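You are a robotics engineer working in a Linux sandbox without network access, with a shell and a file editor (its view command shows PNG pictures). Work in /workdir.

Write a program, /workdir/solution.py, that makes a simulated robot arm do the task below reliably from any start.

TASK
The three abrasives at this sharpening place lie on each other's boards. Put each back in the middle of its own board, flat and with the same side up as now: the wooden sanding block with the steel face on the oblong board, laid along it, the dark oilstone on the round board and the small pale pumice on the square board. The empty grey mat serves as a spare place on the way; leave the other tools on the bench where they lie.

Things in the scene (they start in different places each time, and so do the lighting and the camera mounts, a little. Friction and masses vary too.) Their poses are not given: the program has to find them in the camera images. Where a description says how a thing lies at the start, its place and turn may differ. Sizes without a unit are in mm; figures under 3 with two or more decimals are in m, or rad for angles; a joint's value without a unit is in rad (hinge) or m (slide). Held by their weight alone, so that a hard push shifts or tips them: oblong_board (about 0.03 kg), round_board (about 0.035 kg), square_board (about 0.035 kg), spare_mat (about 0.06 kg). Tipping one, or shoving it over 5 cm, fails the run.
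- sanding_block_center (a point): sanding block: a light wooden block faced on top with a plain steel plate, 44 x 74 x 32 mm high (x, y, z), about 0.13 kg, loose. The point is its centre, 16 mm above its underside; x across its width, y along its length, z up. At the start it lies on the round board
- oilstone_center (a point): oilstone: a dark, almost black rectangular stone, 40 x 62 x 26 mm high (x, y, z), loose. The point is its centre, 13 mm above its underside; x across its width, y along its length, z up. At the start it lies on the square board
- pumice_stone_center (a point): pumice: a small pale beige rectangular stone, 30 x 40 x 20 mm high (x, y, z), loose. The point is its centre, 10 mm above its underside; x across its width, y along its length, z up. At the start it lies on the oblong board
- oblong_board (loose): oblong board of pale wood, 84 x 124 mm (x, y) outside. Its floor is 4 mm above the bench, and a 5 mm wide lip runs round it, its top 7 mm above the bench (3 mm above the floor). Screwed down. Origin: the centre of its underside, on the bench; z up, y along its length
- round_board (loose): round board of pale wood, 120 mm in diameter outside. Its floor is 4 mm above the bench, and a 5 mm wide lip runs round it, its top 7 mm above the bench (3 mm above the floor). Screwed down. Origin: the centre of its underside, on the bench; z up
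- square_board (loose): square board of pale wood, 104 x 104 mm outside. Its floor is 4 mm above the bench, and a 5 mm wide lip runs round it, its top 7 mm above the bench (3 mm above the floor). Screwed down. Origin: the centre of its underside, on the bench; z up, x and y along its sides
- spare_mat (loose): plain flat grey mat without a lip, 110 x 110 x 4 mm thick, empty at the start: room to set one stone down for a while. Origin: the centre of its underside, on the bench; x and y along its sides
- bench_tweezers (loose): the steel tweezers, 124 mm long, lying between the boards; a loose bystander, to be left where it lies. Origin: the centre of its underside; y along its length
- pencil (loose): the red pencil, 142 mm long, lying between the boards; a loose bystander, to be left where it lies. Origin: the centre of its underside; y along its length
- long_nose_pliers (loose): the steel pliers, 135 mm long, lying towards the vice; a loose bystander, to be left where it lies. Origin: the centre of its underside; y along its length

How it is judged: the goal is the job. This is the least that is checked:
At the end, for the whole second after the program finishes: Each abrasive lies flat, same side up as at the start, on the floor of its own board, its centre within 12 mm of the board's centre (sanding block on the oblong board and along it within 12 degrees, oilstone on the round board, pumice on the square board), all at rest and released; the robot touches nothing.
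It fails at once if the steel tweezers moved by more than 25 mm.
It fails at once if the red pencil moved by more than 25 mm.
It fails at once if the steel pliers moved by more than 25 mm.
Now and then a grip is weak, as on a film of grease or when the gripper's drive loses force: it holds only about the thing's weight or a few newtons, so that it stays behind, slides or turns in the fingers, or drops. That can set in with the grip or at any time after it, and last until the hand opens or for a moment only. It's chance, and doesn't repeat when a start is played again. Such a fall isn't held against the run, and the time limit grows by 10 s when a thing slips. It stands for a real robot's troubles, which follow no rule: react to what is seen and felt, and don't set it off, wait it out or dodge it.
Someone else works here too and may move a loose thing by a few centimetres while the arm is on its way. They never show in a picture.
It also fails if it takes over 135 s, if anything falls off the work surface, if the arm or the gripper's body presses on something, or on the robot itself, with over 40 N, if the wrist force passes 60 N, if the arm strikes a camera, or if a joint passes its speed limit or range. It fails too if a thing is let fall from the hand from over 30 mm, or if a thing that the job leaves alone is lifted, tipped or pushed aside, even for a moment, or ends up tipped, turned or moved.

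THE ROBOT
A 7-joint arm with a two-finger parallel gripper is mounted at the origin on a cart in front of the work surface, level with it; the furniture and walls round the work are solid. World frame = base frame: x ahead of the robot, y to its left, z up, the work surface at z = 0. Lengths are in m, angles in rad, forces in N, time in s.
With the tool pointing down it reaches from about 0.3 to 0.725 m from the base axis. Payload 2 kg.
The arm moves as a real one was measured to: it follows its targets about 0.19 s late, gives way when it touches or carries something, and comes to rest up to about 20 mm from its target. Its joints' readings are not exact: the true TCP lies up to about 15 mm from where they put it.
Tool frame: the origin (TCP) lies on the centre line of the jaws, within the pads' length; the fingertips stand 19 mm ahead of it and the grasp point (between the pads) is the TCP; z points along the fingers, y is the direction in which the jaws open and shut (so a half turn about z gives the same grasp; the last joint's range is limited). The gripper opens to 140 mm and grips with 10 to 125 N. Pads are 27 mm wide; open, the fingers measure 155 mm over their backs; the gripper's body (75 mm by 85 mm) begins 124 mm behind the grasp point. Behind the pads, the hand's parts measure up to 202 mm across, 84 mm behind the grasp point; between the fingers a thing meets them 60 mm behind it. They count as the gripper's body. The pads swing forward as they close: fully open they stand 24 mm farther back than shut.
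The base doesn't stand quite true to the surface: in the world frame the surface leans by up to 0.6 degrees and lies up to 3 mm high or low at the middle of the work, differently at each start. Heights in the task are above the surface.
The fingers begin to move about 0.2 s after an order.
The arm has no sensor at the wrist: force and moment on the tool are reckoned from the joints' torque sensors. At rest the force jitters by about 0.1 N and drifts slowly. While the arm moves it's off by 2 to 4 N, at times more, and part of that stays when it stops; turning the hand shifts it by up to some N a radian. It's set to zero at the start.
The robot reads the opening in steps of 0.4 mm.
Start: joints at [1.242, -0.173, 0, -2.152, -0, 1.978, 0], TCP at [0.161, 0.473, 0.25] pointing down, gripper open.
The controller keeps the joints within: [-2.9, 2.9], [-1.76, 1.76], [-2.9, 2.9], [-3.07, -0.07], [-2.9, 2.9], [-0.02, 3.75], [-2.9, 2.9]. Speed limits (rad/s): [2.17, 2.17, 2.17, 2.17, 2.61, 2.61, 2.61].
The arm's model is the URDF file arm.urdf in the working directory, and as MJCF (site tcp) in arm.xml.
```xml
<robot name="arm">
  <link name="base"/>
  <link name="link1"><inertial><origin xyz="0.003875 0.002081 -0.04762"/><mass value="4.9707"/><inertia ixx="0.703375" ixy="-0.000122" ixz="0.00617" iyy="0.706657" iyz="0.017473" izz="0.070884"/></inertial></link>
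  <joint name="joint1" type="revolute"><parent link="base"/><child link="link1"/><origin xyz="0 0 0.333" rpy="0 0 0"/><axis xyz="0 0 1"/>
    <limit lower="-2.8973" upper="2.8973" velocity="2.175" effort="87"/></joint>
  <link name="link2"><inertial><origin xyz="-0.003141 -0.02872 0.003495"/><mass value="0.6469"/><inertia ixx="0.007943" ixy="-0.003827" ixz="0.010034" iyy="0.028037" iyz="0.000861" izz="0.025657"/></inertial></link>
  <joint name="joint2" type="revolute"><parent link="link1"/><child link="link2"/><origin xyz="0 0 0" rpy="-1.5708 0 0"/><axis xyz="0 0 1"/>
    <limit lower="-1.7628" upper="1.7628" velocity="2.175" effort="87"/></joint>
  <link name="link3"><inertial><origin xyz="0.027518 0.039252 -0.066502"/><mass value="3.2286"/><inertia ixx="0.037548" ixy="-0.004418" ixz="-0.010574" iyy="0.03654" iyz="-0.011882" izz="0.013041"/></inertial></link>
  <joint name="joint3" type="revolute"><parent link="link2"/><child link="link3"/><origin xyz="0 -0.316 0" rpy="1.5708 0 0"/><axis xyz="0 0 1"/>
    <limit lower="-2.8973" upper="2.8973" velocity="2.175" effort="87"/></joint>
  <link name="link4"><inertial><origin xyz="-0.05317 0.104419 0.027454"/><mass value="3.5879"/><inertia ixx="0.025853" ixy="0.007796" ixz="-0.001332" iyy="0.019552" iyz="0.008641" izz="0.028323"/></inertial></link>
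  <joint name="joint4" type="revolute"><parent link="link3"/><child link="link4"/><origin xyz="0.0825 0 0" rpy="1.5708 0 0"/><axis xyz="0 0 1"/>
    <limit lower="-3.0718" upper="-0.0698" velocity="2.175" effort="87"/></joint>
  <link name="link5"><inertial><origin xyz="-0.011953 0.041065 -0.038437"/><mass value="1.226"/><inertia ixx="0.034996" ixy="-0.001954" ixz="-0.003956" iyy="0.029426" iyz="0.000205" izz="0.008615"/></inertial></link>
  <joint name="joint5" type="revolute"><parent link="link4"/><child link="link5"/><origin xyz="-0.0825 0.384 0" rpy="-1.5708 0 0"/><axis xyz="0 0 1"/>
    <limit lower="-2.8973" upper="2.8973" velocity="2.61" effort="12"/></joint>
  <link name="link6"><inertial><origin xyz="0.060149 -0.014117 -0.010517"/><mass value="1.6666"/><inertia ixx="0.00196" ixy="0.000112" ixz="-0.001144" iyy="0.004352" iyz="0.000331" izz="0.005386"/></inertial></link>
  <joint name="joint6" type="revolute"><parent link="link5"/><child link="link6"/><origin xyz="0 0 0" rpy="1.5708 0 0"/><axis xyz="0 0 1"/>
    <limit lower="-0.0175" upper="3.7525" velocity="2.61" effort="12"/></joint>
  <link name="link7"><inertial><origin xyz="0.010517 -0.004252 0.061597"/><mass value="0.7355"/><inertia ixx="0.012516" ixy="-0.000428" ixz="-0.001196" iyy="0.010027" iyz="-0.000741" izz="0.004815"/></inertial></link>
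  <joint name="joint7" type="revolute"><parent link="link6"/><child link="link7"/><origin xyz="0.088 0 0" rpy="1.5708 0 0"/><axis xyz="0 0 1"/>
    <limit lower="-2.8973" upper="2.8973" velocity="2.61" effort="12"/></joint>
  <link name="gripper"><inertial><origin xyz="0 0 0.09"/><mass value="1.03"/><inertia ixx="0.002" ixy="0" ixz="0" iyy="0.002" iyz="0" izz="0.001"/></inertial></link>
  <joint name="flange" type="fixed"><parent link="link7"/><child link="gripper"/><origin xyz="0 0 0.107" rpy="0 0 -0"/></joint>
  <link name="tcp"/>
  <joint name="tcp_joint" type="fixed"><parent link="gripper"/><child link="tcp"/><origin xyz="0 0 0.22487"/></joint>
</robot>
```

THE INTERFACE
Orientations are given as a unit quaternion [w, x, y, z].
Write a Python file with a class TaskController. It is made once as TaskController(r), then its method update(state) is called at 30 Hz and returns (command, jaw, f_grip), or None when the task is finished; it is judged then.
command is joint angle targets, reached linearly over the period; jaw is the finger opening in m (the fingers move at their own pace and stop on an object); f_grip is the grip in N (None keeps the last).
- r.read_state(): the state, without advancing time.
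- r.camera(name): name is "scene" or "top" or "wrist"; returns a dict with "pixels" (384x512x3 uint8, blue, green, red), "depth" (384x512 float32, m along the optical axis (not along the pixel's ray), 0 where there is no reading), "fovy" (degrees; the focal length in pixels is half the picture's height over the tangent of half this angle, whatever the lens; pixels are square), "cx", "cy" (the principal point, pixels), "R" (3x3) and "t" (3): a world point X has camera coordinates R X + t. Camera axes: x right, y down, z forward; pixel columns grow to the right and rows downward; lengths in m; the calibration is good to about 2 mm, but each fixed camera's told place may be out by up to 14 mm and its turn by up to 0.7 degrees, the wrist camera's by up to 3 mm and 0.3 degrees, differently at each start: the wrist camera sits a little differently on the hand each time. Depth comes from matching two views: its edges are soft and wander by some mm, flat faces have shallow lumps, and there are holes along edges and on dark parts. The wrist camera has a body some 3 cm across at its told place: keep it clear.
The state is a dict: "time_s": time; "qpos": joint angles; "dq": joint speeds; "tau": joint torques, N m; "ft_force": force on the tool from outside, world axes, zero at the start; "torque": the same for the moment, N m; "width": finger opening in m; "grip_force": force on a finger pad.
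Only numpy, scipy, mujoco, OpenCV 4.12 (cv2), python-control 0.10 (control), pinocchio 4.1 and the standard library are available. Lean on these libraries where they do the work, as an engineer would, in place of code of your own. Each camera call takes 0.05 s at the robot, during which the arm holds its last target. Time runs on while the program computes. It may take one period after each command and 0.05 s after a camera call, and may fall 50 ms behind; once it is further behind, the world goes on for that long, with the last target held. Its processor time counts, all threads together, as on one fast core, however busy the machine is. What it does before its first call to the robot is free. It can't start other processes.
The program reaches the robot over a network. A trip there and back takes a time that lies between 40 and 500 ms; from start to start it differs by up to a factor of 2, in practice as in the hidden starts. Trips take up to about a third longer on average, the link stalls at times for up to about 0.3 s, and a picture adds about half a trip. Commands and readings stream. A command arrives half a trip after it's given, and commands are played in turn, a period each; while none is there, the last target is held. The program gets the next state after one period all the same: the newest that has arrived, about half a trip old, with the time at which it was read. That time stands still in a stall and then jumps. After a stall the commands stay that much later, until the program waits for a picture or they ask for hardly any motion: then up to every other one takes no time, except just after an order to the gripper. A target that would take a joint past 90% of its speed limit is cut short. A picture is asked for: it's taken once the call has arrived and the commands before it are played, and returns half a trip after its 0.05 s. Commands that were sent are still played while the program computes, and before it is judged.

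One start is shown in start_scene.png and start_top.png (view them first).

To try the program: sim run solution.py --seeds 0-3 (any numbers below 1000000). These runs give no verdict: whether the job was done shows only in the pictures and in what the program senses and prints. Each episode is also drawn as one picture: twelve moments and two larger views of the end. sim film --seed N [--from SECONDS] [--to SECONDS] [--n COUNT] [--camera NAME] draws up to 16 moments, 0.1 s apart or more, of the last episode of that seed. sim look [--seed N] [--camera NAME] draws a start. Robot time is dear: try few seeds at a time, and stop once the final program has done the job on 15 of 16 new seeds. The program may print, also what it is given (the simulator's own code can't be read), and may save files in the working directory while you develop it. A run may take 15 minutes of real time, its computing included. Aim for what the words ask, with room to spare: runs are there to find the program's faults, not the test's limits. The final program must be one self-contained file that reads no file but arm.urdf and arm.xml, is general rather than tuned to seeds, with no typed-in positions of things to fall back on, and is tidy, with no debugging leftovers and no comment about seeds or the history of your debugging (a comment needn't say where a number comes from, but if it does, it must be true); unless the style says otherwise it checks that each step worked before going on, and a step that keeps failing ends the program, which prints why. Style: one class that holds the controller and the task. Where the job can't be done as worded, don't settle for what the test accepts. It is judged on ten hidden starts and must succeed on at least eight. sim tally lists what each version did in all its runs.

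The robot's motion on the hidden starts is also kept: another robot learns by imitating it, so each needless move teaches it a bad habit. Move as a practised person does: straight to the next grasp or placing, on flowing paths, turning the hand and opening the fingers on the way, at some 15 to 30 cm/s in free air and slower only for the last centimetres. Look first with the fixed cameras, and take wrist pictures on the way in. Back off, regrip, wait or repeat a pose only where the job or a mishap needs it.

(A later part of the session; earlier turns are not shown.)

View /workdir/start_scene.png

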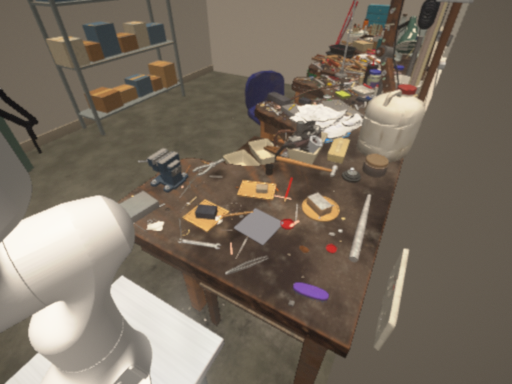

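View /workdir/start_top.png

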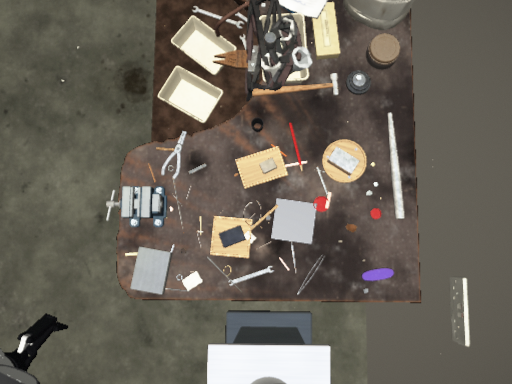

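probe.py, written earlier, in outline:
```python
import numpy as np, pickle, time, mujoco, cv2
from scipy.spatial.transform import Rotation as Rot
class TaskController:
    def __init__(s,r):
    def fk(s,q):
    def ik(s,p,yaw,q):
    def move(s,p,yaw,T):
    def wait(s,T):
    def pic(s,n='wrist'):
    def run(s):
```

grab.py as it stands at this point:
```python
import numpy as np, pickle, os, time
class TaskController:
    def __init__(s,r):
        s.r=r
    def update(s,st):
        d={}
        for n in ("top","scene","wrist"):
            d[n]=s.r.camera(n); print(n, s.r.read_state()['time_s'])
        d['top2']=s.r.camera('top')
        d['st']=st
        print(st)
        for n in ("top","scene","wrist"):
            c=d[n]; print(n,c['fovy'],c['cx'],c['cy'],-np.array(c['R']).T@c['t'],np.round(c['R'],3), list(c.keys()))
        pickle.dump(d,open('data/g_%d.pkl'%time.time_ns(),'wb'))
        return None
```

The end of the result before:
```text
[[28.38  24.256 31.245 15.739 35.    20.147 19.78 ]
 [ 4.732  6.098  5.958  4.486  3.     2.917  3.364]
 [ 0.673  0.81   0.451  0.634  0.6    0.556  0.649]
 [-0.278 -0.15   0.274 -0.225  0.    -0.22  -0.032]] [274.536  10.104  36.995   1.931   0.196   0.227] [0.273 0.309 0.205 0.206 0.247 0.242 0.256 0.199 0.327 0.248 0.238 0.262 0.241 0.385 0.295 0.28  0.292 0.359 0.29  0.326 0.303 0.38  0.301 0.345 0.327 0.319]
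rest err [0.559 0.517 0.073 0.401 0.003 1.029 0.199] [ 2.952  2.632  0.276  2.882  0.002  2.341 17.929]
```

```bash
cd /workdir; cat > a3.py <<'E'
import pickle,glob,numpy as np,cv2
from probe import TaskController as T
t=T(None)
np.set_printoptions(precision=1,suppress=True,linewidth=170)
def cloud(c):
    h,w=c['depth'].shape; f=h/2/np.tan(np.radians(c['fovy'])/2)
    u,v=np.meshgrid(np.arange(w),np.arange(h)); d=c['depth']
    P=np.stack([(u-c['cx'])/f*d,(v-c['cy'])/f*d,d],-1)
    return (P-c['t'])@np.array(c['R'])
for fn in sorted(glob.glob('data/p_*')):
    log,pics=pickle.load(open(fn,'rb'))
    for k,n,c,st in pics[-6:]:
        p,R,_=t.fk(st['qpos']); X=(cloud(c)-p)@R*1000; dark=cv2.erode((c['pixels'].max(2)<45).astype('u1'),np.ones((5,5)))>0
        m=dark&(c['depth']>0)&(X[...,2]<35)&(X[...,2]>-30); P=X[m]
        print(st['width'],[np.percentile(P[s][:,i],[1,99]) for s in (P[:,1]>0,P[:,1]<0) for i in range(3) if s.sum()])
    for k,n,c,st in pics[4:30:2]:
        if n!='wrist':continue
        X=cloud(c); m=(abs(X[...,2])<.03)&(c['depth']>0);A=np.c_[X[m][:,:2],np.ones(m.sum())]; zz=X[m][:,2]; kk=np.ones(len(zz),bool)
        for i in range(6):
            pl=np.linalg.lstsq(A[kk],zz[kk],rcond=None)[0]; r=zz-A@pl; kk=abs(r)<2*r[kk].std()
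        p=t.fk(st['qpos'])[0]; print(p*1000,pl*1000,round(1000*pl@[p[0],p[1],1],1),round(r[kk].std()*1000,2))
    c=pics[0][2];X=cloud(c); z=X[...,2]
    m=(c['depth']>0)&(z>.04)&(X[...,0]>.35)&(X[...,0]<.7)&(abs(X[...,1]-.3)<.15); print('vice',np.percentile(X[m],[1,50,99],axis=0)*1000)
    m=(c['depth']>0)&(z>.1)&(X[...,0]>.3)&(X[...,0]<.7)&(X[...,1]<0); print('wall',np.percentile(X[m],[1,50,99],axis=0)*1000)
E
python3 a3.py; sim run grab.py --seeds 6-17 | grep -c ran
```

```text
0.140094 [array([-11. ,  11.9]), array([69. , 73.8]), array([-29.8,  -4.9]), array([-11.3,  12.7]), array([-72.5, -69.4]), array([-29.8,  -9.7])]
0.09984599999999999 [array([-11.2,  10.5]), array([49.1, 54.4]), array([-29.6,   1.7]), array([-10.9,  11.9]), array([-54.2, -49.8]), array([-29.6,   2.8])]
0.059985 [array([-11.4,   6.5]), array([29.3, 34.9]), array([-29.6,  10.4]), array([-11.6,  11.4]), array([-34.5, -30.1]), array([-29.8,   7.9])]
0.044118 [array([-11.6, -10. ]), array([22.2, 27.1]), array([-29.7,   9.2]), array([-11.2,  10.1]), array([-27., -22.]), array([-29.5,   8.5])]
0.030185999999999998 [array([-11.4,  -8.8]), array([15.7, 20.4]), array([-29.3,  11.9]), array([-11.3,   9.8]), array([-20.3, -15.1]), array([-29.7,   9.2])]
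0.0 [array([-11.5,  -3.8]), array([0.1, 6.8]), array([-28.9,  10.3]), array([-11.7,  -9.9]), array([-6.3, -0.1]), array([-29.8,  10.2])]
[442.5  99.1 195.8] [21.1 -9.1 -4.3] 4.2 0.69
[447.6  99.7  96.6] [20.3 -4.6 -4.8] 3.8 0.59
[447.8  99.5  69. ] [20.  -3.1 -5. ] 3.6 0.57
[598.4  80.7  94.9] [  6.  -13.    3.3] 5.9 1.3
[592.8  79.7  66.5] [  3.8 -13.1   4.5] 5.7 1.39
[ 600.  -142.    93.7] [ 15.1 -15.   -7.4] 3.8 0.62
[ 594.3 -140.9   66.9] [ 15.3 -14.8  -7.6] 3.6 0.62
[ 421.2 -168.3   94.6] [  8.  -11.6  -3.3] 2.0 0.58
[ 418.  -167.2   68.8] [  8.6 -10.   -3.4] 1.9 0.57
[ 422.1 -167.2   68. ] [  8.7 -10.   -3.4] 1.9 0.57
[ 424.4 -161.3   68. ] [ 9.1 -9.8 -3.5] 1.9 0.57
[ 427.7 -162.6   70.4] [ 8.9 -9.9 -3.4] 2.0 0.57
[498.8  -0.2 115.2] [ 19.7 -12.6  -6.1] 3.8 0.64
vice [[352.4 270.8  40.2]
 [508.4 320.4  97.9]
 [570.4 411.5 129.6]]
wall [[ 304.4 -423.8  108.7]
 [ 508.3 -418.7  371.4]
 [ 696.2 -409.1  543.2]]
0.140094 [array([-11.6,  12.4]), array([71.6, 76.5]), array([-29.8,  -9.8])]
0.09984599999999999 [array([-12.2,  11.4]), array([51.8, 57.1]), array([-29.7,   2.2])]
0.059985 [array([-11.9,   4.4]), array([31.9, 37.6]), array([-29.9,   6.3]), array([-5.6, 10.2]), array([-28.6, -27.5]), array([-29.8,   4.4])]
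0.044118 [array([-11.9,  -2.2]), array([24.3, 29.8]), array([-29.8,   9.4]), array([-10.1,   9.6]), array([-20.9, -19.4]), array([-29.6,   6.7])]
0.030185999999999998 [array([-12.2, -11. ]), array([18.5, 23. ]), array([-29.5,  11.2]), array([-12. ,   8.9]), array([-17.3, -12.4]), array([-29.8,   2.2])]
0.0 [array([-12.2,  -9.9]), array([0.1, 9.9]), array([-29.3,   5.3]), array([-12.5,  -4.8]), array([-9.6, -0.1]), array([-29.8,  -2.1])]
[442.5  99.1 195.8] [ 13.2 -20.4   0.9] 4.8 0.76
[447.5  99.6  96.6] [ 11.7 -15.3   0.8] 4.5 0.6
[447.9  99.4  69. ] [ 11.5 -13.9   0.7] 4.5 0.59
[598.4  80.6  94.9] [  8.8 -15.4   0.7] 4.7 0.62
[592.8  79.7  66.5] [  8.7 -14.9   0.5] 4.5 0.6
[ 600.1 -141.8   93.6] [ -1.6 -25.    2.4] 5.0 0.96
[ 594.4 -140.7   66.9] [ -4.8 -25.9   4.5] 5.3 1.49
[ 421.2 -168.3   94.6] [  0.7 -21.8   1. ] 4.9 0.61
[ 418.  -167.2   68.8] [  2.4 -19.8   0.6] 5.0 0.63
[ 422.1 -167.2   68. ] [  2.7 -19.6   0.6] 5.0 0.63
[ 424.4 -161.3   68. ] [  2.6 -19.7   0.7] 5.0 0.62
[ 427.7 -162.6   70.4] [  2.7 -19.7   0.6] 5.0 0.62
[498.8  -0.3 115.2] [  6.4 -21.7   1.4] 4.6 0.62
vice [[464.2 296.   42.6]
 [500.8 339.1 100.7]
 [543.5 423.8 111.3]]
wall [[ 304.3 -408.5  106.7]
 [ 506.7 -404.4  352.9]
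 [ 696.  -397.7  508.7]]
12
```

```bash
cd /workdir; cat > solution.py <<'E'
"""Put three abrasives back on their own boards, using the mat as a spare place.

The top camera finds the layout. One wrist picture on the way in fixes each grasp
and each placing relative to the hand, and one at the release checks the result.
A pose of the hand is (x, y, z, yaw, tilt about x, tilt about y).
"""
from types import SimpleNamespace

import cv2
import mujoco
import numpy as np
from scipy.ndimage import convolve1d
from scipy.spatial import cKDTree
from scipy.spatial.transform import Rotation

DT = 1 / 30

# Sizes from the task: width, length, height.
STONES = {"sanding block": (0.044, 0.074, 0.032),
          "oilstone": (0.040, 0.062, 0.026),
          "pumice": (0.030, 0.040, 0.020)}
PLACES = {"oblong board": (0.084, 0.124, 0.004),
          "round board": (0.120, 0.120, 0.004),
          "square board": (0.104, 0.104, 0.004),
          "mat": (0.110, 0.110, 0.004)}
HOME = {"sanding block": "oblong board", "oilstone": "round board", "pumice": "square board"}
START = {"sanding block": "round board", "oilstone": "square board", "pumice": "oblong board"}
FLOOR = 0.004
REACH = (0.28, 0.75)

# Impedance and friction model of the arm, fitted to recorded motion.
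JOINT_STIFFNESS = np.diag([28.4, 24.3, 31.2, 15.7, 25.0, 20.1, 19.8])
JOINT_DAMPING = np.diag([4.7, 6.1, 6.0, 4.5, 3.0, 2.9, 3.4])
FLANGE_STIFFNESS = np.diag([275.0] * 3 + [10.1] * 3)
FLANGE_DAMPING = np.diag([37.0] * 3 + [1.9] * 3)
JOINT_FRICTION = np.array([0.67, 0.81, 0.45, 0.63, 0.40, 0.56, 0.65])
JOINT_BIAS = np.array([-0.28, -0.15, 0.27, -0.23, 0.0, -0.22, -0.03])
EXTRA_WEIGHT = 1.92
LAG = 0.09

SPEED, CREEP, ACCELERATION = 0.27, 0.045, 0.7
TURN_RADIUS = 0.19   # a turn of one radian counts as this much path
GRIP = 45.0
JAW_MARGIN = 0.032
BUMP = 12.0          # rise in upward force that ends a descent
ATTEMPTS = 5


class TaskController:
    def __init__(self, r):
        cv2.setNumThreads(1)
        self.robot = r
        self.model = mujoco.MjModel.from_xml_path("arm.xml")
        self.data = mujoco.MjData(self.model)
        self.things = {name: SimpleNamespace(name=name, size=size, xy=None, yaw=0.0)
                       for name, size in {**STONES, **PLACES}.items()}
        self.bench = np.zeros(3)   # the bench's plane, z = a x + b y + c
        self.shift = None          # from the top camera's frame to the arm's
        self.held = None
        self.script = self.run()

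    def update(self, state):
        self.state = state
        try:
            next(self.script)
        except StopIteration:
            return None
        except RuntimeError as error:
            self.say(f"giving up: {error}")
            return None
        return self.joint_command(), self.jaw, GRIP

    def say(self, text):
        print(f"[{self.state['time_s']:5.1f} s] {text}")

    # ------------------------------------------------------------------ the task

    def run(self):
        self.start_arm()
        self.survey()
        for stone, place in self.plan():
            yield from self.transfer(stone, place)
        for _ in range(ATTEMPTS):
            yield from self.withdraw()
            astray = self.inspect()
            if not astray:
                self.say("all three abrasives lie on their own boards")
                return
            for stone in astray:
                yield from self.transfer(stone, self.things[HOME[stone.name]])
        raise RuntimeError("the abrasives do not stay on their boards")

    def plan(self):
        """The shortest of the three orders that park one stone on the mat."""
        owner = {board: stone for stone, board in HOME.items()}

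        def moves(parked):
            second = owner[START[parked]]
            third = owner[START[second]]
            names = [(parked, "mat")] + [(s, HOME[s]) for s in (second, third, parked)]
            return [(self.things[s], self.things[p]) for s, p in names]

        def length(order):
            route = [self.pose[:2]] + [thing.xy for move in order for thing in move]
            route[-2] = self.things["mat"].xy
            return np.linalg.norm(np.diff(route, axis=0), axis=1).sum()

        return min(map(moves, STONES), key=length)

    def transfer(self, stone, place):
        for _ in range(ATTEMPTS):
            trouble = yield from self.pick(stone)
            if not trouble:
                trouble = yield from self.put(stone, place)
            if not trouble:
                return
            self.say(f"{stone.name}: {trouble}")
        raise RuntimeError(f"could not bring the {stone.name} to the {place.name}")

    def pick(self, stone):
        """Grasp a stone. Returns what went wrong, or None."""
        grasp = self.choose_grasp(stone)
        above = 0.070 if self.shift is not None else 0.090
        yield from self.travel(self.pose_at(stone.xy, above + self.tip(grasp.jaw), grasp.yaw), grasp.jaw)
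        view = self.look("wrist")
        found = self.find_stone(view, stone, stone.xy, 0.08)
        if found is None:
            self.search(stone)
            return "not where it was expected"
        if self.shift is None:
            self.shift = found.xy - stone.xy
            self.clutter[:, :2] += self.shift
            for thing in self.things.values():
                thing.xy = thing.xy + self.shift
        stone.xy, stone.yaw = found.xy, found.yaw
        grasp = self.choose_grasp(stone, view, found.top)
        self.jaw = grasp.jaw
        height = grasp.tips + self.tip(grasp.width)
        goal = self.pose_at(stone.xy, height, grasp.yaw)
        trouble = yield from self.descend(goal, found.top + 0.004 - grasp.tips)
        if trouble:
            return trouble
        self.jaw = 0.0
        closed = yield from self.wait_for(lambda: self.state["grip_force"] > GRIP / 2
                                          or self.state["width"] < grasp.width - 0.008, 1.5)
        if abs(self.state["width"] - grasp.width) > 0.006 or not closed:
            yield from self.open_hand(grasp.jaw)
            return "no firm grip"
        hand = self.measured_position()
        self.held = SimpleNamespace(
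            stone=stone, width=self.state["width"], length=grasp.length, turn=stone.yaw - grasp.yaw,
            centre=np.array([0.0, 0.0, self.height_of(hand) - found.top + stone.size[2] / 2]), pitch=0.0)
        return None

    def put(self, stone, place):
        """Carry the held stone to the middle of a place. Returns what went wrong, or None."""
        held = self.held
        yield from self.travel(self.placing_pose(place, 0.035))
        if self.slipped():
            return (yield from self.recover())
        view = self.look("wrist")
        if not self.measure_held(view):
            return (yield from self.recover())
        found = self.find_place(view, place, place.xy, 0.07) or self.find_from_top(place)
        if found is None:
            raise RuntimeError(f"cannot see the {place.name}")
        place.xy, place.yaw = found.xy, found.yaw
        trouble = yield from self.descend(self.placing_pose(place, FLOOR - 0.001), 0.012)
        if self.slipped():
            return (yield from self.recover())
        self.held = None
        stone.xy, stone.yaw = place.xy, self.pose[3] + held.turn
        self.jaw = held.width + JAW_MARGIN
        yield from self.hold(0.3)
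        view = self.look("wrist")
        yield from self.open_hand(self.jaw)
        return self.check_placing(view, stone, place)

    def check_placing(self, view, stone, place):
        found = self.find_stone(view, stone, stone.xy, 0.05)
        if found is None:
            return "not seen after the release"
        stone.xy, stone.yaw = found.xy, found.yaw
        board = self.find_place(view, place, place.xy, 0.05)
        if board is not None:
            place.xy, place.yaw = board.xy, board.yaw
        offset, turn = self.misplacement(stone, place)
        self.say(f"{stone.name} on the {place.name}: {offset * 1000:.1f} mm from the middle, "
                 f"turned {np.degrees(turn):.1f} deg, leaning {np.degrees(found.lean):.1f} deg")
        if place.name == "mat":
            return "beside the mat" if offset > 0.04 else None
        if offset > 0.008 or turn > np.radians(7) or found.lean > np.radians(4):
            return "badly placed"
        return None

    def misplacement(self, stone, place):
        turn = abs(self.wrap(stone.yaw - place.yaw)) if place.name == "oblong board" else 0.0
        return np.linalg.norm(stone.xy - place.xy), turn

    def slipped(self):
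        return self.held is not None and self.state["width"] < self.held.width - 0.008

    def recover(self):
        """The stone has left the hand: the next pick looks for it where the hand then was."""
        held, self.held = self.held, None
        held.stone.xy = held.last_xy
        held.stone.yaw = held.last_yaw
        yield
        return "slipped from the hand"

    def search(self, stone):
        found = self.find_from_top(stone)
        if found is None:
            raise RuntimeError(f"cannot see the {stone.name}")
        stone.xy, stone.yaw = found.xy, found.yaw

    def withdraw(self):
        goal = self.pose.copy()
        goal[2] += 0.08
        yield from self.follow(np.linspace(self.pose, goal, 30))

    def inspect(self):
        """The stones that the top camera sees off their places."""
        view, astray = self.look("top"), []
        for name, home in HOME.items():
            stone, place = self.things[name], self.things[home]
            board = self.find_place(view, place, place.xy - self.shift, 0.08)
            found = self.find_stone(view, stone, stone.xy - self.shift, 0.08)
            if board is None or found is None or min(board.seen, found.seen) < 0.6:
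                continue
            board.name = home
            offset, turn = self.misplacement(found, board)
            self.say(f"{name} seen from above {offset * 1000:.1f} mm from the middle")
            if offset > 0.010 or turn > np.radians(10):
                stone.xy, stone.yaw = found.xy + self.shift, found.yaw
                place.xy, place.yaw = board.xy + self.shift, board.yaw
                astray.append(stone)
        return astray

    # ------------------------------------------------------- grasps and placings

    @staticmethod
    def wrap(angle):
        return (angle + np.pi / 2) % np.pi - np.pi / 2

    @staticmethod
    def tip(width):
        """How far the fingertips stand ahead of the TCP at this opening."""
        return 0.019 - 0.024 * (width / 0.140) ** 2

    def nearest_yaw(self, yaw, xy, limit):
        """Of the half turns of yaw, the one nearest the hand's that the last joint can take at xy."""
        bearing = np.arctan2(xy[1], xy[0])
        options = bearing + self.wrap(yaw - bearing) + np.pi * np.array([-1, 0, 1])
        options = options[abs(options - bearing) < limit]
        return options[np.argmin(abs(options - self.pose[3]))]

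    def pose_at(self, xy, height, yaw):
        """The pose square to the bench at this height above it."""
        a, b, c = self.bench
        return np.array([xy[0], xy[1], a * xy[0] + b * xy[1] + c + height, yaw, b, -a])

    def height_of(self, points):
        return points[..., 2] - points[..., :2] @ self.bench[:2] - self.bench[2]

    def choose_grasp(self, stone, view=None, top=None):
        """Across the stone or along it, whichever turns the hand less and has room for the fingers."""
        options = []
        for turn, width, length in ((0, *stone.size[:2]), (np.pi / 2, *stone.size[1::-1])):
            yaw = self.nearest_yaw(stone.yaw + turn, stone.xy, 2.1 if view is None else 2.6)
            grasp = SimpleNamespace(yaw=yaw, width=width, length=length, jaw=width + JAW_MARGIN,
                                    cost=abs(yaw - self.pose[3]) + 80 * max(width - 0.04, 0))
            if view is not None:
                lowest = max(top - stone.size[2] + 0.006, 0.010)
                grasp.tips = max(lowest, self.height_beside(view, stone, grasp) + 0.003)
                grasp.cost += 1000 * max(grasp.tips - (top - 0.010), 0)
                grasp.tips = min(grasp.tips, top - 0.007)
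            options.append(grasp)
        return min(options, key=lambda grasp: grasp.cost)

    def height_beside(self, view, stone, grasp):
        """Height of whatever lies where the fingers come down and close."""
        points, height = view.points[::2, ::2], view.height[::2, ::2]
        along, across = self.local(points[..., :2] - stone.xy, grasp.yaw)
        under = ((abs(along) < 0.016) & (abs(across) > grasp.width / 2 + 0.006)
                 & (abs(across) < grasp.jaw / 2 + 0.012) & (height < 0.045))
        return np.percentile(height[under], 95) if under.sum() > 20 else 0.0

    @staticmethod
    def local(offsets, yaw):
        c, s = np.cos(yaw), np.sin(yaw)
        return c * offsets[..., 0] + s * offsets[..., 1], c * offsets[..., 1] - s * offsets[..., 0]

    def placing_pose(self, place, height):
        """The pose that holds the stone level over the middle of a place, its underside at this height."""
        held = self.held
        if place.name == "oblong board":
            yaw = self.nearest_yaw(place.yaw - held.turn, place.xy, 2.6)
        else:
            bearing = np.arctan2(place.xy[1], place.xy[0])
            yaw = np.clip(self.pose[3], bearing - 2.0, bearing + 2.0)
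        pose = self.pose_at(place.xy, height + held.stone.size[2] / 2, yaw)
        pose[4:] += held.pitch * np.array([-np.sin(yaw), np.cos(yaw)])
        pose[:3] -= self.orientation(pose) @ held.centre
        return pose

    # -------------------------------------------------------------------- motion

    def travel(self, goal, jaw=None):
        """Rise clear of what is under the hand, then go to the goal in one arc above the obstacles."""
        if self.held:
            below, clear = self.held.centre[2] + self.held.stone.size[2] / 2, 0.016
        else:
            below, clear = self.tip(self.jaw), 0.042
        start = self.pose.copy()
        start[2] += max(clear + below - self.height_of(start[:3]), 0)
        u = np.linspace(0, 1, 80)[:, None]
        weights = np.hstack([(1 - u) ** 3, 3 * u * (1 - u) ** 2, 3 * u ** 2 * (1 - u), u ** 3])
        control = np.array([start, start, goal, goal])
        line = (weights @ control)[12:-12:4]
        lack = self.obstacle_heights(line[:, :2]) + 0.018 + below - self.height_of(line[:, :3])
        bulge = min(0.15 * np.linalg.norm((goal - start)[:2]), 0.03)
        control[1:3, 2] += np.clip(np.max(lack / weights[12:-12:4, 1:3].sum(1)), bulge, 0.12)
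        path = np.vstack([np.linspace(self.pose, start, 10)[:-1], weights @ control])
        for _ in self.follow(path, stop=self.slipped):
            if jaw is not None and self.pose[2] >= min(start[2], goal[2]):
                self.jaw = jaw
            yield

    def obstacle_heights(self, line):
        stones = [[*self.things[name].xy, size[2] + FLOOR] for name, size in STONES.items()
                  if not (self.held and self.held.stone.name == name)]
        heights = np.full(len(line), 0.012)
        for points, radius in ((self.clutter, 0.07), (np.array(stones), 0.11)):
            for i, near in enumerate(cKDTree(points[:, :2]).query_ball_point(line, radius)):
                heights[i] = points[near, 2].max(initial=heights[i])
        return heights

    def descend(self, goal, straight):
        """Curve in over the goal and go down to it, straight for the last stretch."""
        over = goal.copy()
        over[2] = min(goal[2] + straight, self.pose[2])
        corner = over.copy()
        corner[2] = (over[2] + 2 * self.pose[2]) / 3
        u = np.linspace(0, 1, 30)[:, None]
        curve = (1 - u) ** 2 * self.pose + 2 * u * (1 - u) * corner + u ** 2 * over
        path = np.vstack([curve[:-1], np.linspace(over, goal, 25)])
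        free = self.state["ft_force"][2]

        def bumped():
            return self.state["ft_force"][2] - free > BUMP

        arrived = yield from self.follow(path, 0.008, lambda: bumped() or self.slipped())
        if not arrived:
            return "met something on the way down"
        return None

    def follow(self, path, slow_end=0.0, stop=None):
        """Run along a path of poses with smooth speed; brake along it once stop() holds."""
        steps = np.diff(path, axis=0) * [1, 1, 1, TURN_RADIUS, 0.4, 0.4]
        ds = np.linalg.norm(steps, axis=1)
        keep = ds > 1e-7
        if not keep.any():
            return True
        path, steps, ds = path[np.r_[True, keep]], steps[keep], ds[keep]
        s = np.r_[0, np.cumsum(ds)]
        bend = np.linalg.norm(np.diff(steps / ds[:, None], axis=0), axis=1) / ds[1:]
        speed = np.r_[0, np.clip(np.sqrt(1.5 * ACCELERATION / (bend + 1e-6)), CREEP, SPEED), 0]
        speed = np.where(s > s[-1] - slow_end, np.minimum(speed, CREEP), speed)
        speed = np.sqrt(np.min(speed ** 2 + 2 * ACCELERATION * abs(s[:, None] - s), axis=1))
        time = np.r_[0, np.cumsum(2 * ds / np.maximum(speed[1:] + speed[:-1], 1e-3))]
        progress = np.interp(np.arange(-DT, time[-1] + 3 * DT, DT), time, s)
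        progress = convolve1d(progress, np.array([1, 2, 3, 2, 1]) / 9, mode="nearest")
        done, step, stopping = 0.0, 0.0, False
        for target in progress:
            stopping = stopping or (stop is not None and stop())
            step = min(step - 2 * ACCELERATION * DT ** 2, target - done) if stopping else target - done
            if stopping and step <= 0:
                break
            done += step
            self.pose = np.array([np.interp(done, s, column) for column in path.T])
            if self.held and not self.slipped():
                self.held.last_xy = self.measured_position()[:2]
                self.held.last_yaw = self.pose[3] + self.held.turn
            yield
        return not stopping

    def hold(self, seconds):
        for _ in range(round(seconds / DT)):
            yield

    def wait_for(self, condition, seconds):
        for _ in range(round(seconds / DT)):
            if condition():
                return True
            yield
        return False

    def open_hand(self, jaw):
        self.jaw = jaw
        if not (yield from self.wait_for(lambda: self.state["width"] > jaw - 0.015, 2.0)):
            raise RuntimeError("the hand does not open")

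    # ------------------------------------------------------------------- the arm

    def start_arm(self):
        self.q_goal = np.array(self.state["qpos"])
        self.q, self.dq, self.sliding = self.q_goal.copy(), np.zeros(7), np.zeros(7)
        position, rotation, _ = self.kinematics(self.q)
        yaw = np.arctan2(rotation[1, 0], rotation[0, 0])
        self.pose = np.r_[position, yaw, 0.0, 0.0]
        self.jaw = self.state["width"]

    def kinematics(self, q):
        self.data.qpos[:] = q
        mujoco.mj_kinematics(self.model, self.data)
        mujoco.mj_comPos(self.model, self.data)
        jacobian = np.zeros((6, 7))
        mujoco.mj_jacSite(self.model, self.data, jacobian[:3], jacobian[3:], 0)
        return self.data.site_xpos[0].copy(), self.data.site_xmat[0].reshape(3, 3).copy(), jacobian

    def measured_position(self):
        return self.kinematics(self.state["qpos"])[0]

    @staticmethod
    def orientation(pose):
        down = Rotation.from_euler("xz", [np.pi, pose[3]])
        return (Rotation.from_rotvec([pose[4], pose[5], 0]) * down).as_matrix()

    def joint_command(self):
        """Joint targets that bring the soft arm along the wanted poses despite its drag and friction."""
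        wanted = self.orientation(self.pose)
        for _ in range(2):
            position, rotation, jacobian = self.kinematics(self.q_goal)
            turn = Rotation.from_matrix(wanted @ rotation.T).as_rotvec()
            error = np.r_[self.pose[:3] - position, turn, -self.q_goal[2]]
            self.q_goal = self.q_goal + np.linalg.solve(np.vstack([jacobian, np.eye(7)[2]]), error)
        dq = (self.q_goal - self.q) / (LAG + DT)
        ddq, self.dq = (dq - self.dq) / DT, dq
        self.q = self.q + dq * DT
        self.sliding = np.clip(self.sliding + dq * DT / 0.003, -1, 1)

        jacobian = self.kinematics(self.q)[2]
        flange, inertial = np.zeros((6, 7)), np.zeros(7)
        mujoco.mj_jacBody(self.model, self.data, flange[:3], flange[3:], self.model.body("gripper").id)
        mujoco.mj_forward(self.model, self.data)
        mujoco.mj_mulM(self.model, self.data, inertial, ddq)
        torque = (inertial + (JOINT_DAMPING + flange.T @ FLANGE_DAMPING @ flange) @ dq
                  + JOINT_FRICTION * self.sliding + JOINT_BIAS + EXTRA_WEIGHT * jacobian[2])
        command = self.q + np.linalg.solve(JOINT_STIFFNESS + flange.T @ FLANGE_STIFFNESS @ flange, torque)
        low, high = self.model.jnt_range.T
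        return np.clip(command, low + 0.03, high - 0.03)

    # -------------------------------------------------------------------- vision

    def look(self, camera):
        """Take a picture; give each pixel a place, a height above the bench and a colour class."""
        shot = self.robot.camera(camera)
        depth, rotation, t = shot["depth"], np.array(shot["R"]), np.array(shot["t"])
        rows, columns = depth.shape
        f = rows / 2 / np.tan(np.radians(shot["fovy"]) / 2)
        intrinsics = np.array([[f, 0, shot["cx"]], [0, f, shot["cy"]], [0, 0, 1]])
        u, v = np.meshgrid(np.arange(columns, dtype=np.float32), np.arange(rows, dtype=np.float32))
        unproject = np.c_[rotation.T @ np.linalg.inv(intrinsics), -rotation.T @ t]
        points = cv2.transform(cv2.merge([u * depth, v * depth, depth]), unproject)
        points[depth == 0] = np.nan
        blue, green, red = cv2.split(shot["pixels"].astype(np.float32) + 5)
        grey, warmth = (blue + green + red) / 3, (red - blue) / (red + blue)

        sample, shade = points[::5, ::5].reshape(-1, 3), grey[::5, ::5].ravel()
        radius = np.hypot(sample[:, 0], sample[:, 1])
        bench = (abs(sample[:, 2]) < 0.035) & (radius > REACH[0]) & (radius < REACH[1]) & (sample[:, 0] > 0.25)
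        if bench.sum() < 100:
            raise RuntimeError(f"the {camera} camera does not see the bench")
        bench &= shade <= np.percentile(shade[bench], 60)
        basis, z = np.c_[sample[bench, :2], np.ones(bench.sum())], sample[bench, 2]
        plane = np.array([0, 0, np.median(z)])
        for _ in range(6):
            residual = abs(z - basis @ plane)
            close = residual < 3 * np.median(residual)
            plane = np.linalg.lstsq(basis[close], z[close], rcond=None)[0]
        height = cv2.transform(points, np.array([[-plane[0], -plane[1], 1, -plane[2]]]))
        if camera == "wrist":
            self.bench = plane
        else:
            valid = (depth > 0).astype(np.float32)
            smooth = cv2.blur(np.nan_to_num(height), (3, 3)) / np.maximum(cv2.blur(valid, (3, 3)), 1e-3)
            height = np.where(depth > 0, smooth, np.nan)
        return SimpleNamespace(
            close=camera == "wrist", points=points, height=height, plane=plane, rotation=rotation,
            centre=-rotation.T @ t, projection=intrinsics @ np.c_[rotation, t],
            brightness=np.log2(grey / np.median(shade[bench])),
            warmth=warmth - np.median(warmth[::5, ::5].ravel()[bench]))

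    def survey(self):
        """Find the boards, the mat, the stones and the tall clutter with the top camera."""
        self.mount = self.robot.camera("wrist")
        position, rotation, _ = self.kinematics(self.state["qpos"])
        self.mount = (np.array(self.mount["R"]) @ rotation, np.array(self.mount["R"]) @ position + self.mount["t"])
        view = self.look("top")
        middle = np.array([np.mean(REACH), 0.0])
        for name in [*PLACES, *STONES]:
            thing = self.things[name]
            if name in PLACES:
                found = self.find_place(view, thing, middle, 0.33)
            else:
                found = self.find_stone(view, thing, self.things[START[name]].xy, 0.05)
            if found is None:
                raise RuntimeError(f"cannot see the {name}")
            thing.xy, thing.yaw = found.xy, found.yaw
        clutter = np.dstack([view.points[..., :2], view.height])[::2, ::2].reshape(-1, 3)
        keep = (clutter[:, 2] > 0.014) & (clutter[:, 2] < 0.2) & (clutter[:, 0] > REACH[0])
        for name in STONES:
            keep &= np.linalg.norm(clutter[:, :2] - self.things[name].xy, axis=1) > 0.055
        self.clutter = clutter[keep]

    def find_from_top(self, thing):
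        shift = self.shift if self.shift is not None else np.zeros(2)
        find = self.find_stone if thing.name in STONES else self.find_place
        found = find(self.look("top"), thing, thing.xy - shift, 0.25)
        if found is not None:
            found.xy = found.xy + shift
        return found

    def find_place(self, view, place, near, radius):
        """A board is bright and warm in colour, the mat bright and grey; both stand a little proud."""
        evidence = np.clip((view.brightness - 0.8) / 0.25, -1, 1)
        if view.close:
            evidence = (evidence + np.clip((view.height - 0.002) / 0.0015, -1, 1)) / 2
        warm = np.clip(view.warmth / 0.03, -1, 1)
        evidence = np.minimum(evidence, -warm if place.name == "mat" else warm)
        evidence[view.height < -0.012] = -1
        evidence[~(view.height < (0.010 if view.close else 0.013))] = 0
        return self.match(view, evidence, place, 0.005, near, radius)

    def find_stone(self, view, stone, near, radius):
        """A stone is a face of the right outline, shade and height. Also gives that height and its lean."""
        top = stone.size[2] + FLOOR
        evidence = np.clip((view.height - top + 0.007) / 0.002, -1, 1)
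        evidence[(view.brightness < 0.6) != (stone.name == "oilstone")] = -1
        evidence[~(view.height < top + 0.010)] = 0
        found = self.match(view, evidence, stone, top, near, radius)
        if found is not None:
            along, across = self.local(view.points[..., :2] - found.xy, found.yaw)
            face = ((abs(along) < stone.size[1] / 2 - 0.005) & (abs(across) < stone.size[0] / 2 - 0.005)
                    & (evidence > 0))
            basis = np.c_[along[face], across[face], np.ones(face.sum())]
            *slope, found.top = np.linalg.lstsq(basis, view.height[face], rcond=None)[0]
            found.lean = np.arctan(np.hypot(*slope))
        return found

    def match(self, view, evidence, thing, height, near, radius):
        """Fit a thing's outline to evidence (1 on it, -1 off it, 0 hidden), first coarsely, then finely."""
        width, length = thing.size[:2]
        round_ = thing.name == "round board"
        a, b, c = view.plane
        xy, yaws = near, np.radians(np.arange(0, 180 if width != length else 90, 7.5))
        for cell, reach in ((0.003, radius), (0.001, 0.006)):
            half = int((np.hypot(width, length) / 2 + 0.010) / cell)
            span = half + int(reach / cell)
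            x0, y0 = xy - span * cell
            to_world = np.array([[cell, 0, x0], [0, cell, y0],
                                 [a * cell, b * cell, a * x0 + b * y0 + c + height], [0, 0, 1]])
            flat = cv2.warpPerspective(evidence, view.projection @ to_world, (2 * span + 1,) * 2,
                                       flags=cv2.INTER_LINEAR | cv2.WARP_INVERSE_MAP)
            axis = np.arange(-half, half + 1) * cell
            grid = np.stack(np.meshgrid(axis, axis), -1)
            best = None
            for yaw in yaws[:1] if round_ else yaws:
                along, across = self.local(grid, yaw)
                edge = (np.hypot(along, across) - width / 2 if round_ else
                        np.maximum(abs(along) - length / 2, abs(across) - width / 2))
                inside = np.clip(-edge / cell, 0, 1) * (edge > -0.016)
                outside = np.clip(edge / cell, 0, 1) * (edge < 0.008)
                kernel = ((inside / inside.sum() - outside / outside.sum()) / 2).astype(np.float32)
                _, score, _, corner = cv2.minMaxLoc(cv2.matchTemplate(flat, kernel, cv2.TM_CCORR))
                if best is None or score > best[0]:
                    best = score, yaw, corner, kernel
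            score, yaw, (i, j), kernel = best
            xy = np.array([x0, y0]) + (np.array([i, j]) + half) * cell
            yaws = yaw + np.radians(np.arange(-6, 6.1, 1.5))
        seen = abs(kernel)[flat[j:j + len(kernel), i:i + len(kernel)] != 0].sum()
        if seen < 0.25 or score < 0.55 * seen:
            return None
        return SimpleNamespace(xy=xy, yaw=yaw, seen=seen, fit=score / seen)

    def measure_held(self, view):
        """Update how the stone sits between the fingers from its top face. False if it is gone."""
        held = self.held
        rotation, t = self.mount
        seen = view.points[::2, ::2][view.height[::2, ::2] > 0.02]
        x, y, z = (((seen - view.centre) @ view.rotation.T - t) @ rotation).T
        between = (abs(y) < held.width / 2 - 0.007) & (abs(x) < 0.07) & (abs(z) < 0.045)
        if between.sum() < 60:
            return False
        x, z = x[between], z[between]
        face = abs(x - np.median(x)) < held.length / 3
        for _ in range(3):
            slope, offset = np.polyfit(x[face], z[face], 1)
            face = abs(z - slope * x - offset) < 0.003
        if face.sum() < 30:
            return False
        middle = np.mean(np.percentile(x[face], [2, 98]))
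        held.pitch = np.arctan(slope)
        depth = held.stone.size[2] / 2
        held.centre = np.array([middle - depth * np.sin(held.pitch), 0,
                                slope * middle + offset + depth * np.cos(held.pitch)])
        return True
E
cat > t1.py <<'E'
import pickle,glob,numpy as np,cv2,time
from solution import *
class R:
    def camera(s,n): return s.d[n]
r=R(); ims=[]
for fn in sorted(glob.glob('data/g_*')):
    r.d=pickle.load(open(fn,'rb')); c=TaskController(r); c.state=r.d['st']; c.start_arm()
    om=c.match; out=[]
    def m(*a):
        f=om(*a); out.append('None' if f is None else '%.2f/%.2f'%(f.fit,f.seen)); return f
    c.match=m
    t=time.process_time()
    try: c.survey()
    except RuntimeError as e: print(e)
    dt=time.process_time()-t
    v=c.look('top'); im=r.d['top']['pixels'].copy(); im=cv2.resize(im,None,fx=2,fy=2); st=[]
    for th in c.things.values():
        if th.xy is None: continue
        w,l,h=th.size; h+=.004*(th.name in STONES)
        P=np.array([[l,w],[l,-w],[-l,-w],[-l,w]])/2; cs,sn=np.cos(th.yaw),np.sin(th.yaw); P=P@np.array([[cs,sn],[-sn,cs]])+th.xy
        X=np.c_[P,P@v.plane[:2]+v.plane[2]+h,np.ones(4)]@v.projection.T; cv2.polylines(im,[np.int32(X[:,:2]/X[:,2:]*2+.5)],True,(0,255,0))
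        al,ac=c.local(v.points[...,:2]-th.xy,th.yaw); k=(abs(al)<l*.4)&(abs(ac)<w*.4)&(abs(v.height-h)<.008)
        st.append('%.2f,%.2f'%(np.median(v.brightness[k]),np.median(v.warmth[k])))
    print(out,'%.2f'%dt,st); ims.append(im[200:600,300:820])
cv2.imwrite('v.png',np.vstack([np.hstack(ims[i:i+3]) for i in range(6,18,3)]))
E
python3 t1.py
```

View /workdir/v.png

```text
['0.84/0.97', '0.87/1.00', '0.83/0.99', '0.85/1.00', '0.71/1.00', '0.86/1.00', '0.87/1.00'] 0.19 ['1.50,-0.12', '0.03,-0.17', '1.32,-0.04', '1.46,0.04', '1.43,0.05', '1.44,0.04', '1.25,-0.13']
['0.86/1.00', '0.88/1.00', '0.85/0.99', '0.90/1.00', '0.86/1.00', '0.86/1.00', '0.88/1.00'] 0.16 ['1.51,-0.11', '0.03,-0.16', '1.31,-0.02', '1.45,0.06', '1.44,0.06', '1.45,0.06', '1.21,-0.14']
['0.88/1.00', '0.79/1.00', '0.84/0.97', '0.91/1.00', '0.79/1.00', '0.92/1.00', '0.84/1.00'] 0.17 ['1.48,-0.13', '-0.01,-0.18', '1.27,-0.04', '1.34,0.05', '1.36,0.04', '1.33,0.06', '1.08,-0.17']
cannot see the oblong board
['None'] 0.05 []
['0.91/1.00', '0.91/1.00', '0.89/0.99', '0.90/1.00', '0.75/1.00', '0.88/1.00', '0.89/1.00'] 0.19 ['1.56,-0.12', '0.06,-0.19', '1.36,-0.04', '1.45,0.09', '1.46,0.08', '1.44,0.09', '1.54,-0.14']
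['0.85/1.00', '0.87/0.98', '0.87/0.99', '0.89/1.00', '0.74/1.00', '0.85/1.00', '0.87/1.00'] 0.18 ['1.59,-0.11', '0.11,-0.19', '1.40,-0.03', '1.54,0.07', '1.53,0.07', '1.51,0.08', '1.66,-0.09']
['0.88/0.99', '0.89/0.98', '0.84/0.99', '0.91/1.00', '0.79/1.00', '0.77/1.00', '0.84/1.00'] 0.19 ['1.58,-0.12', '0.09,-0.19', '1.39,-0.04', '1.49,0.09', '1.47,0.09', '1.47,0.10', '1.72,-0.11']
['0.89/1.00', '0.90/1.00', '0.86/0.96', '0.89/1.00', '0.80/1.00', '0.85/1.00', '0.88/1.00'] 0.18 ['1.52,-0.11', '0.04,-0.18', '1.33,-0.02', '1.52,0.05', '1.48,0.07', '1.52,0.05', '1.56,-0.08']
['0.90/0.98', '0.89/0.99', '0.85/1.00', '0.88/1.00', '0.72/1.00', '0.86/1.00', '0.89/1.00'] 0.19 ['1.58,-0.12', '0.09,-0.19', '1.39,-0.04', '1.52,0.08', '1.49,0.08', '1.52,0.08', '1.58,-0.15']
['0.90/1.00', '0.87/0.99', '0.88/0.96', '0.92/1.00', '0.66/1.00', '0.90/1.00', '0.79/1.00'] 0.18 ['1.50,-0.11', '0.11,-0.13', '1.30,-0.03', '1.46,0.09', '1.45,0.08', '1.47,0.09', '1.52,-0.15']
['0.87/1.00', '0.85/0.99', '0.73/1.00', '0.94/1.00', '0.69/1.00', '0.78/1.00', '0.75/1.00'] 0.18 ['1.40,-0.12', '0.06,-0.11', '1.21,-0.02', '1.31,0.05', '1.31,0.05', '1.31,0.05', '1.11,-0.13']
['0.88/0.99', '0.84/0.98', '0.83/1.00', '0.77/1.00', '0.90/1.00', '0.85/1.00', '0.86/1.00'] 0.19 ['1.52,-0.12', '-0.04,-0.18', '1.30,-0.04', '1.48,0.05', '1.50,0.04', '1.49,0.05', '1.00,-0.17']
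['0.90/1.00', '0.87/1.00', '0.88/1.00', '0.88/1.00', '0.79/1.00', '0.87/1.00', '0.77/1.00'] 0.19 ['1.61,-0.12', '0.10,-0.19', '1.42,-0.04', '1.39,0.10', '1.39,0.10', '1.41,0.10', '1.54,-0.16']
['0.89/1.00', '0.87/0.97', '0.89/0.99', '0.87/1.00', '0.81/1.00', '0.82/1.00', '0.84/1.00'] 0.18 ['1.47,-0.11', '0.10,-0.14', '1.30,-0.03', '1.41,0.08', '1.37,0.09', '1.41,0.08', '1.45,-0.14']
['0.87/1.00', '0.88/0.99', '0.89/0.97', '0.92/1.00', '0.76/1.00', '0.92/1.00', '0.85/1.00'] 0.16 ['1.46,-0.11', '0.13,-0.14', '1.28,-0.03', '1.31,0.08', '1.28,0.09', '1.32,0.08', '1.56,-0.12']
['0.85/1.00', '0.89/0.98', '0.82/1.00', '0.93/1.00', '0.81/1.00', '0.79/1.00', '0.86/1.00'] 0.16 ['1.44,-0.12', '0.02,-0.17', '1.27,-0.03', '1.34,0.04', '1.31,0.05', '1.33,0.04', '1.10,-0.15']
['0.89/1.00', '0.90/0.98', '0.88/1.00', '0.92/1.00', '0.74/1.00', '0.78/1.00', '0.73/1.00'] 0.17 ['1.47,-0.11', '0.05,-0.19', '1.32,-0.04', '1.32,0.08', '1.30,0.09', '1.32,0.08', '1.46,-0.12']
['0.92/1.00', '0.90/0.97', '0.89/0.99', '0.88/1.00', '0.74/1.00', '0.88/1.00', '0.88/1.00'] 0.17 ['1.49,-0.11', '0.10,-0.13', '1.28,-0.01', '1.42,0.10', '1.42,0.10', '1.41,0.10', '1.31,-0.07']
```

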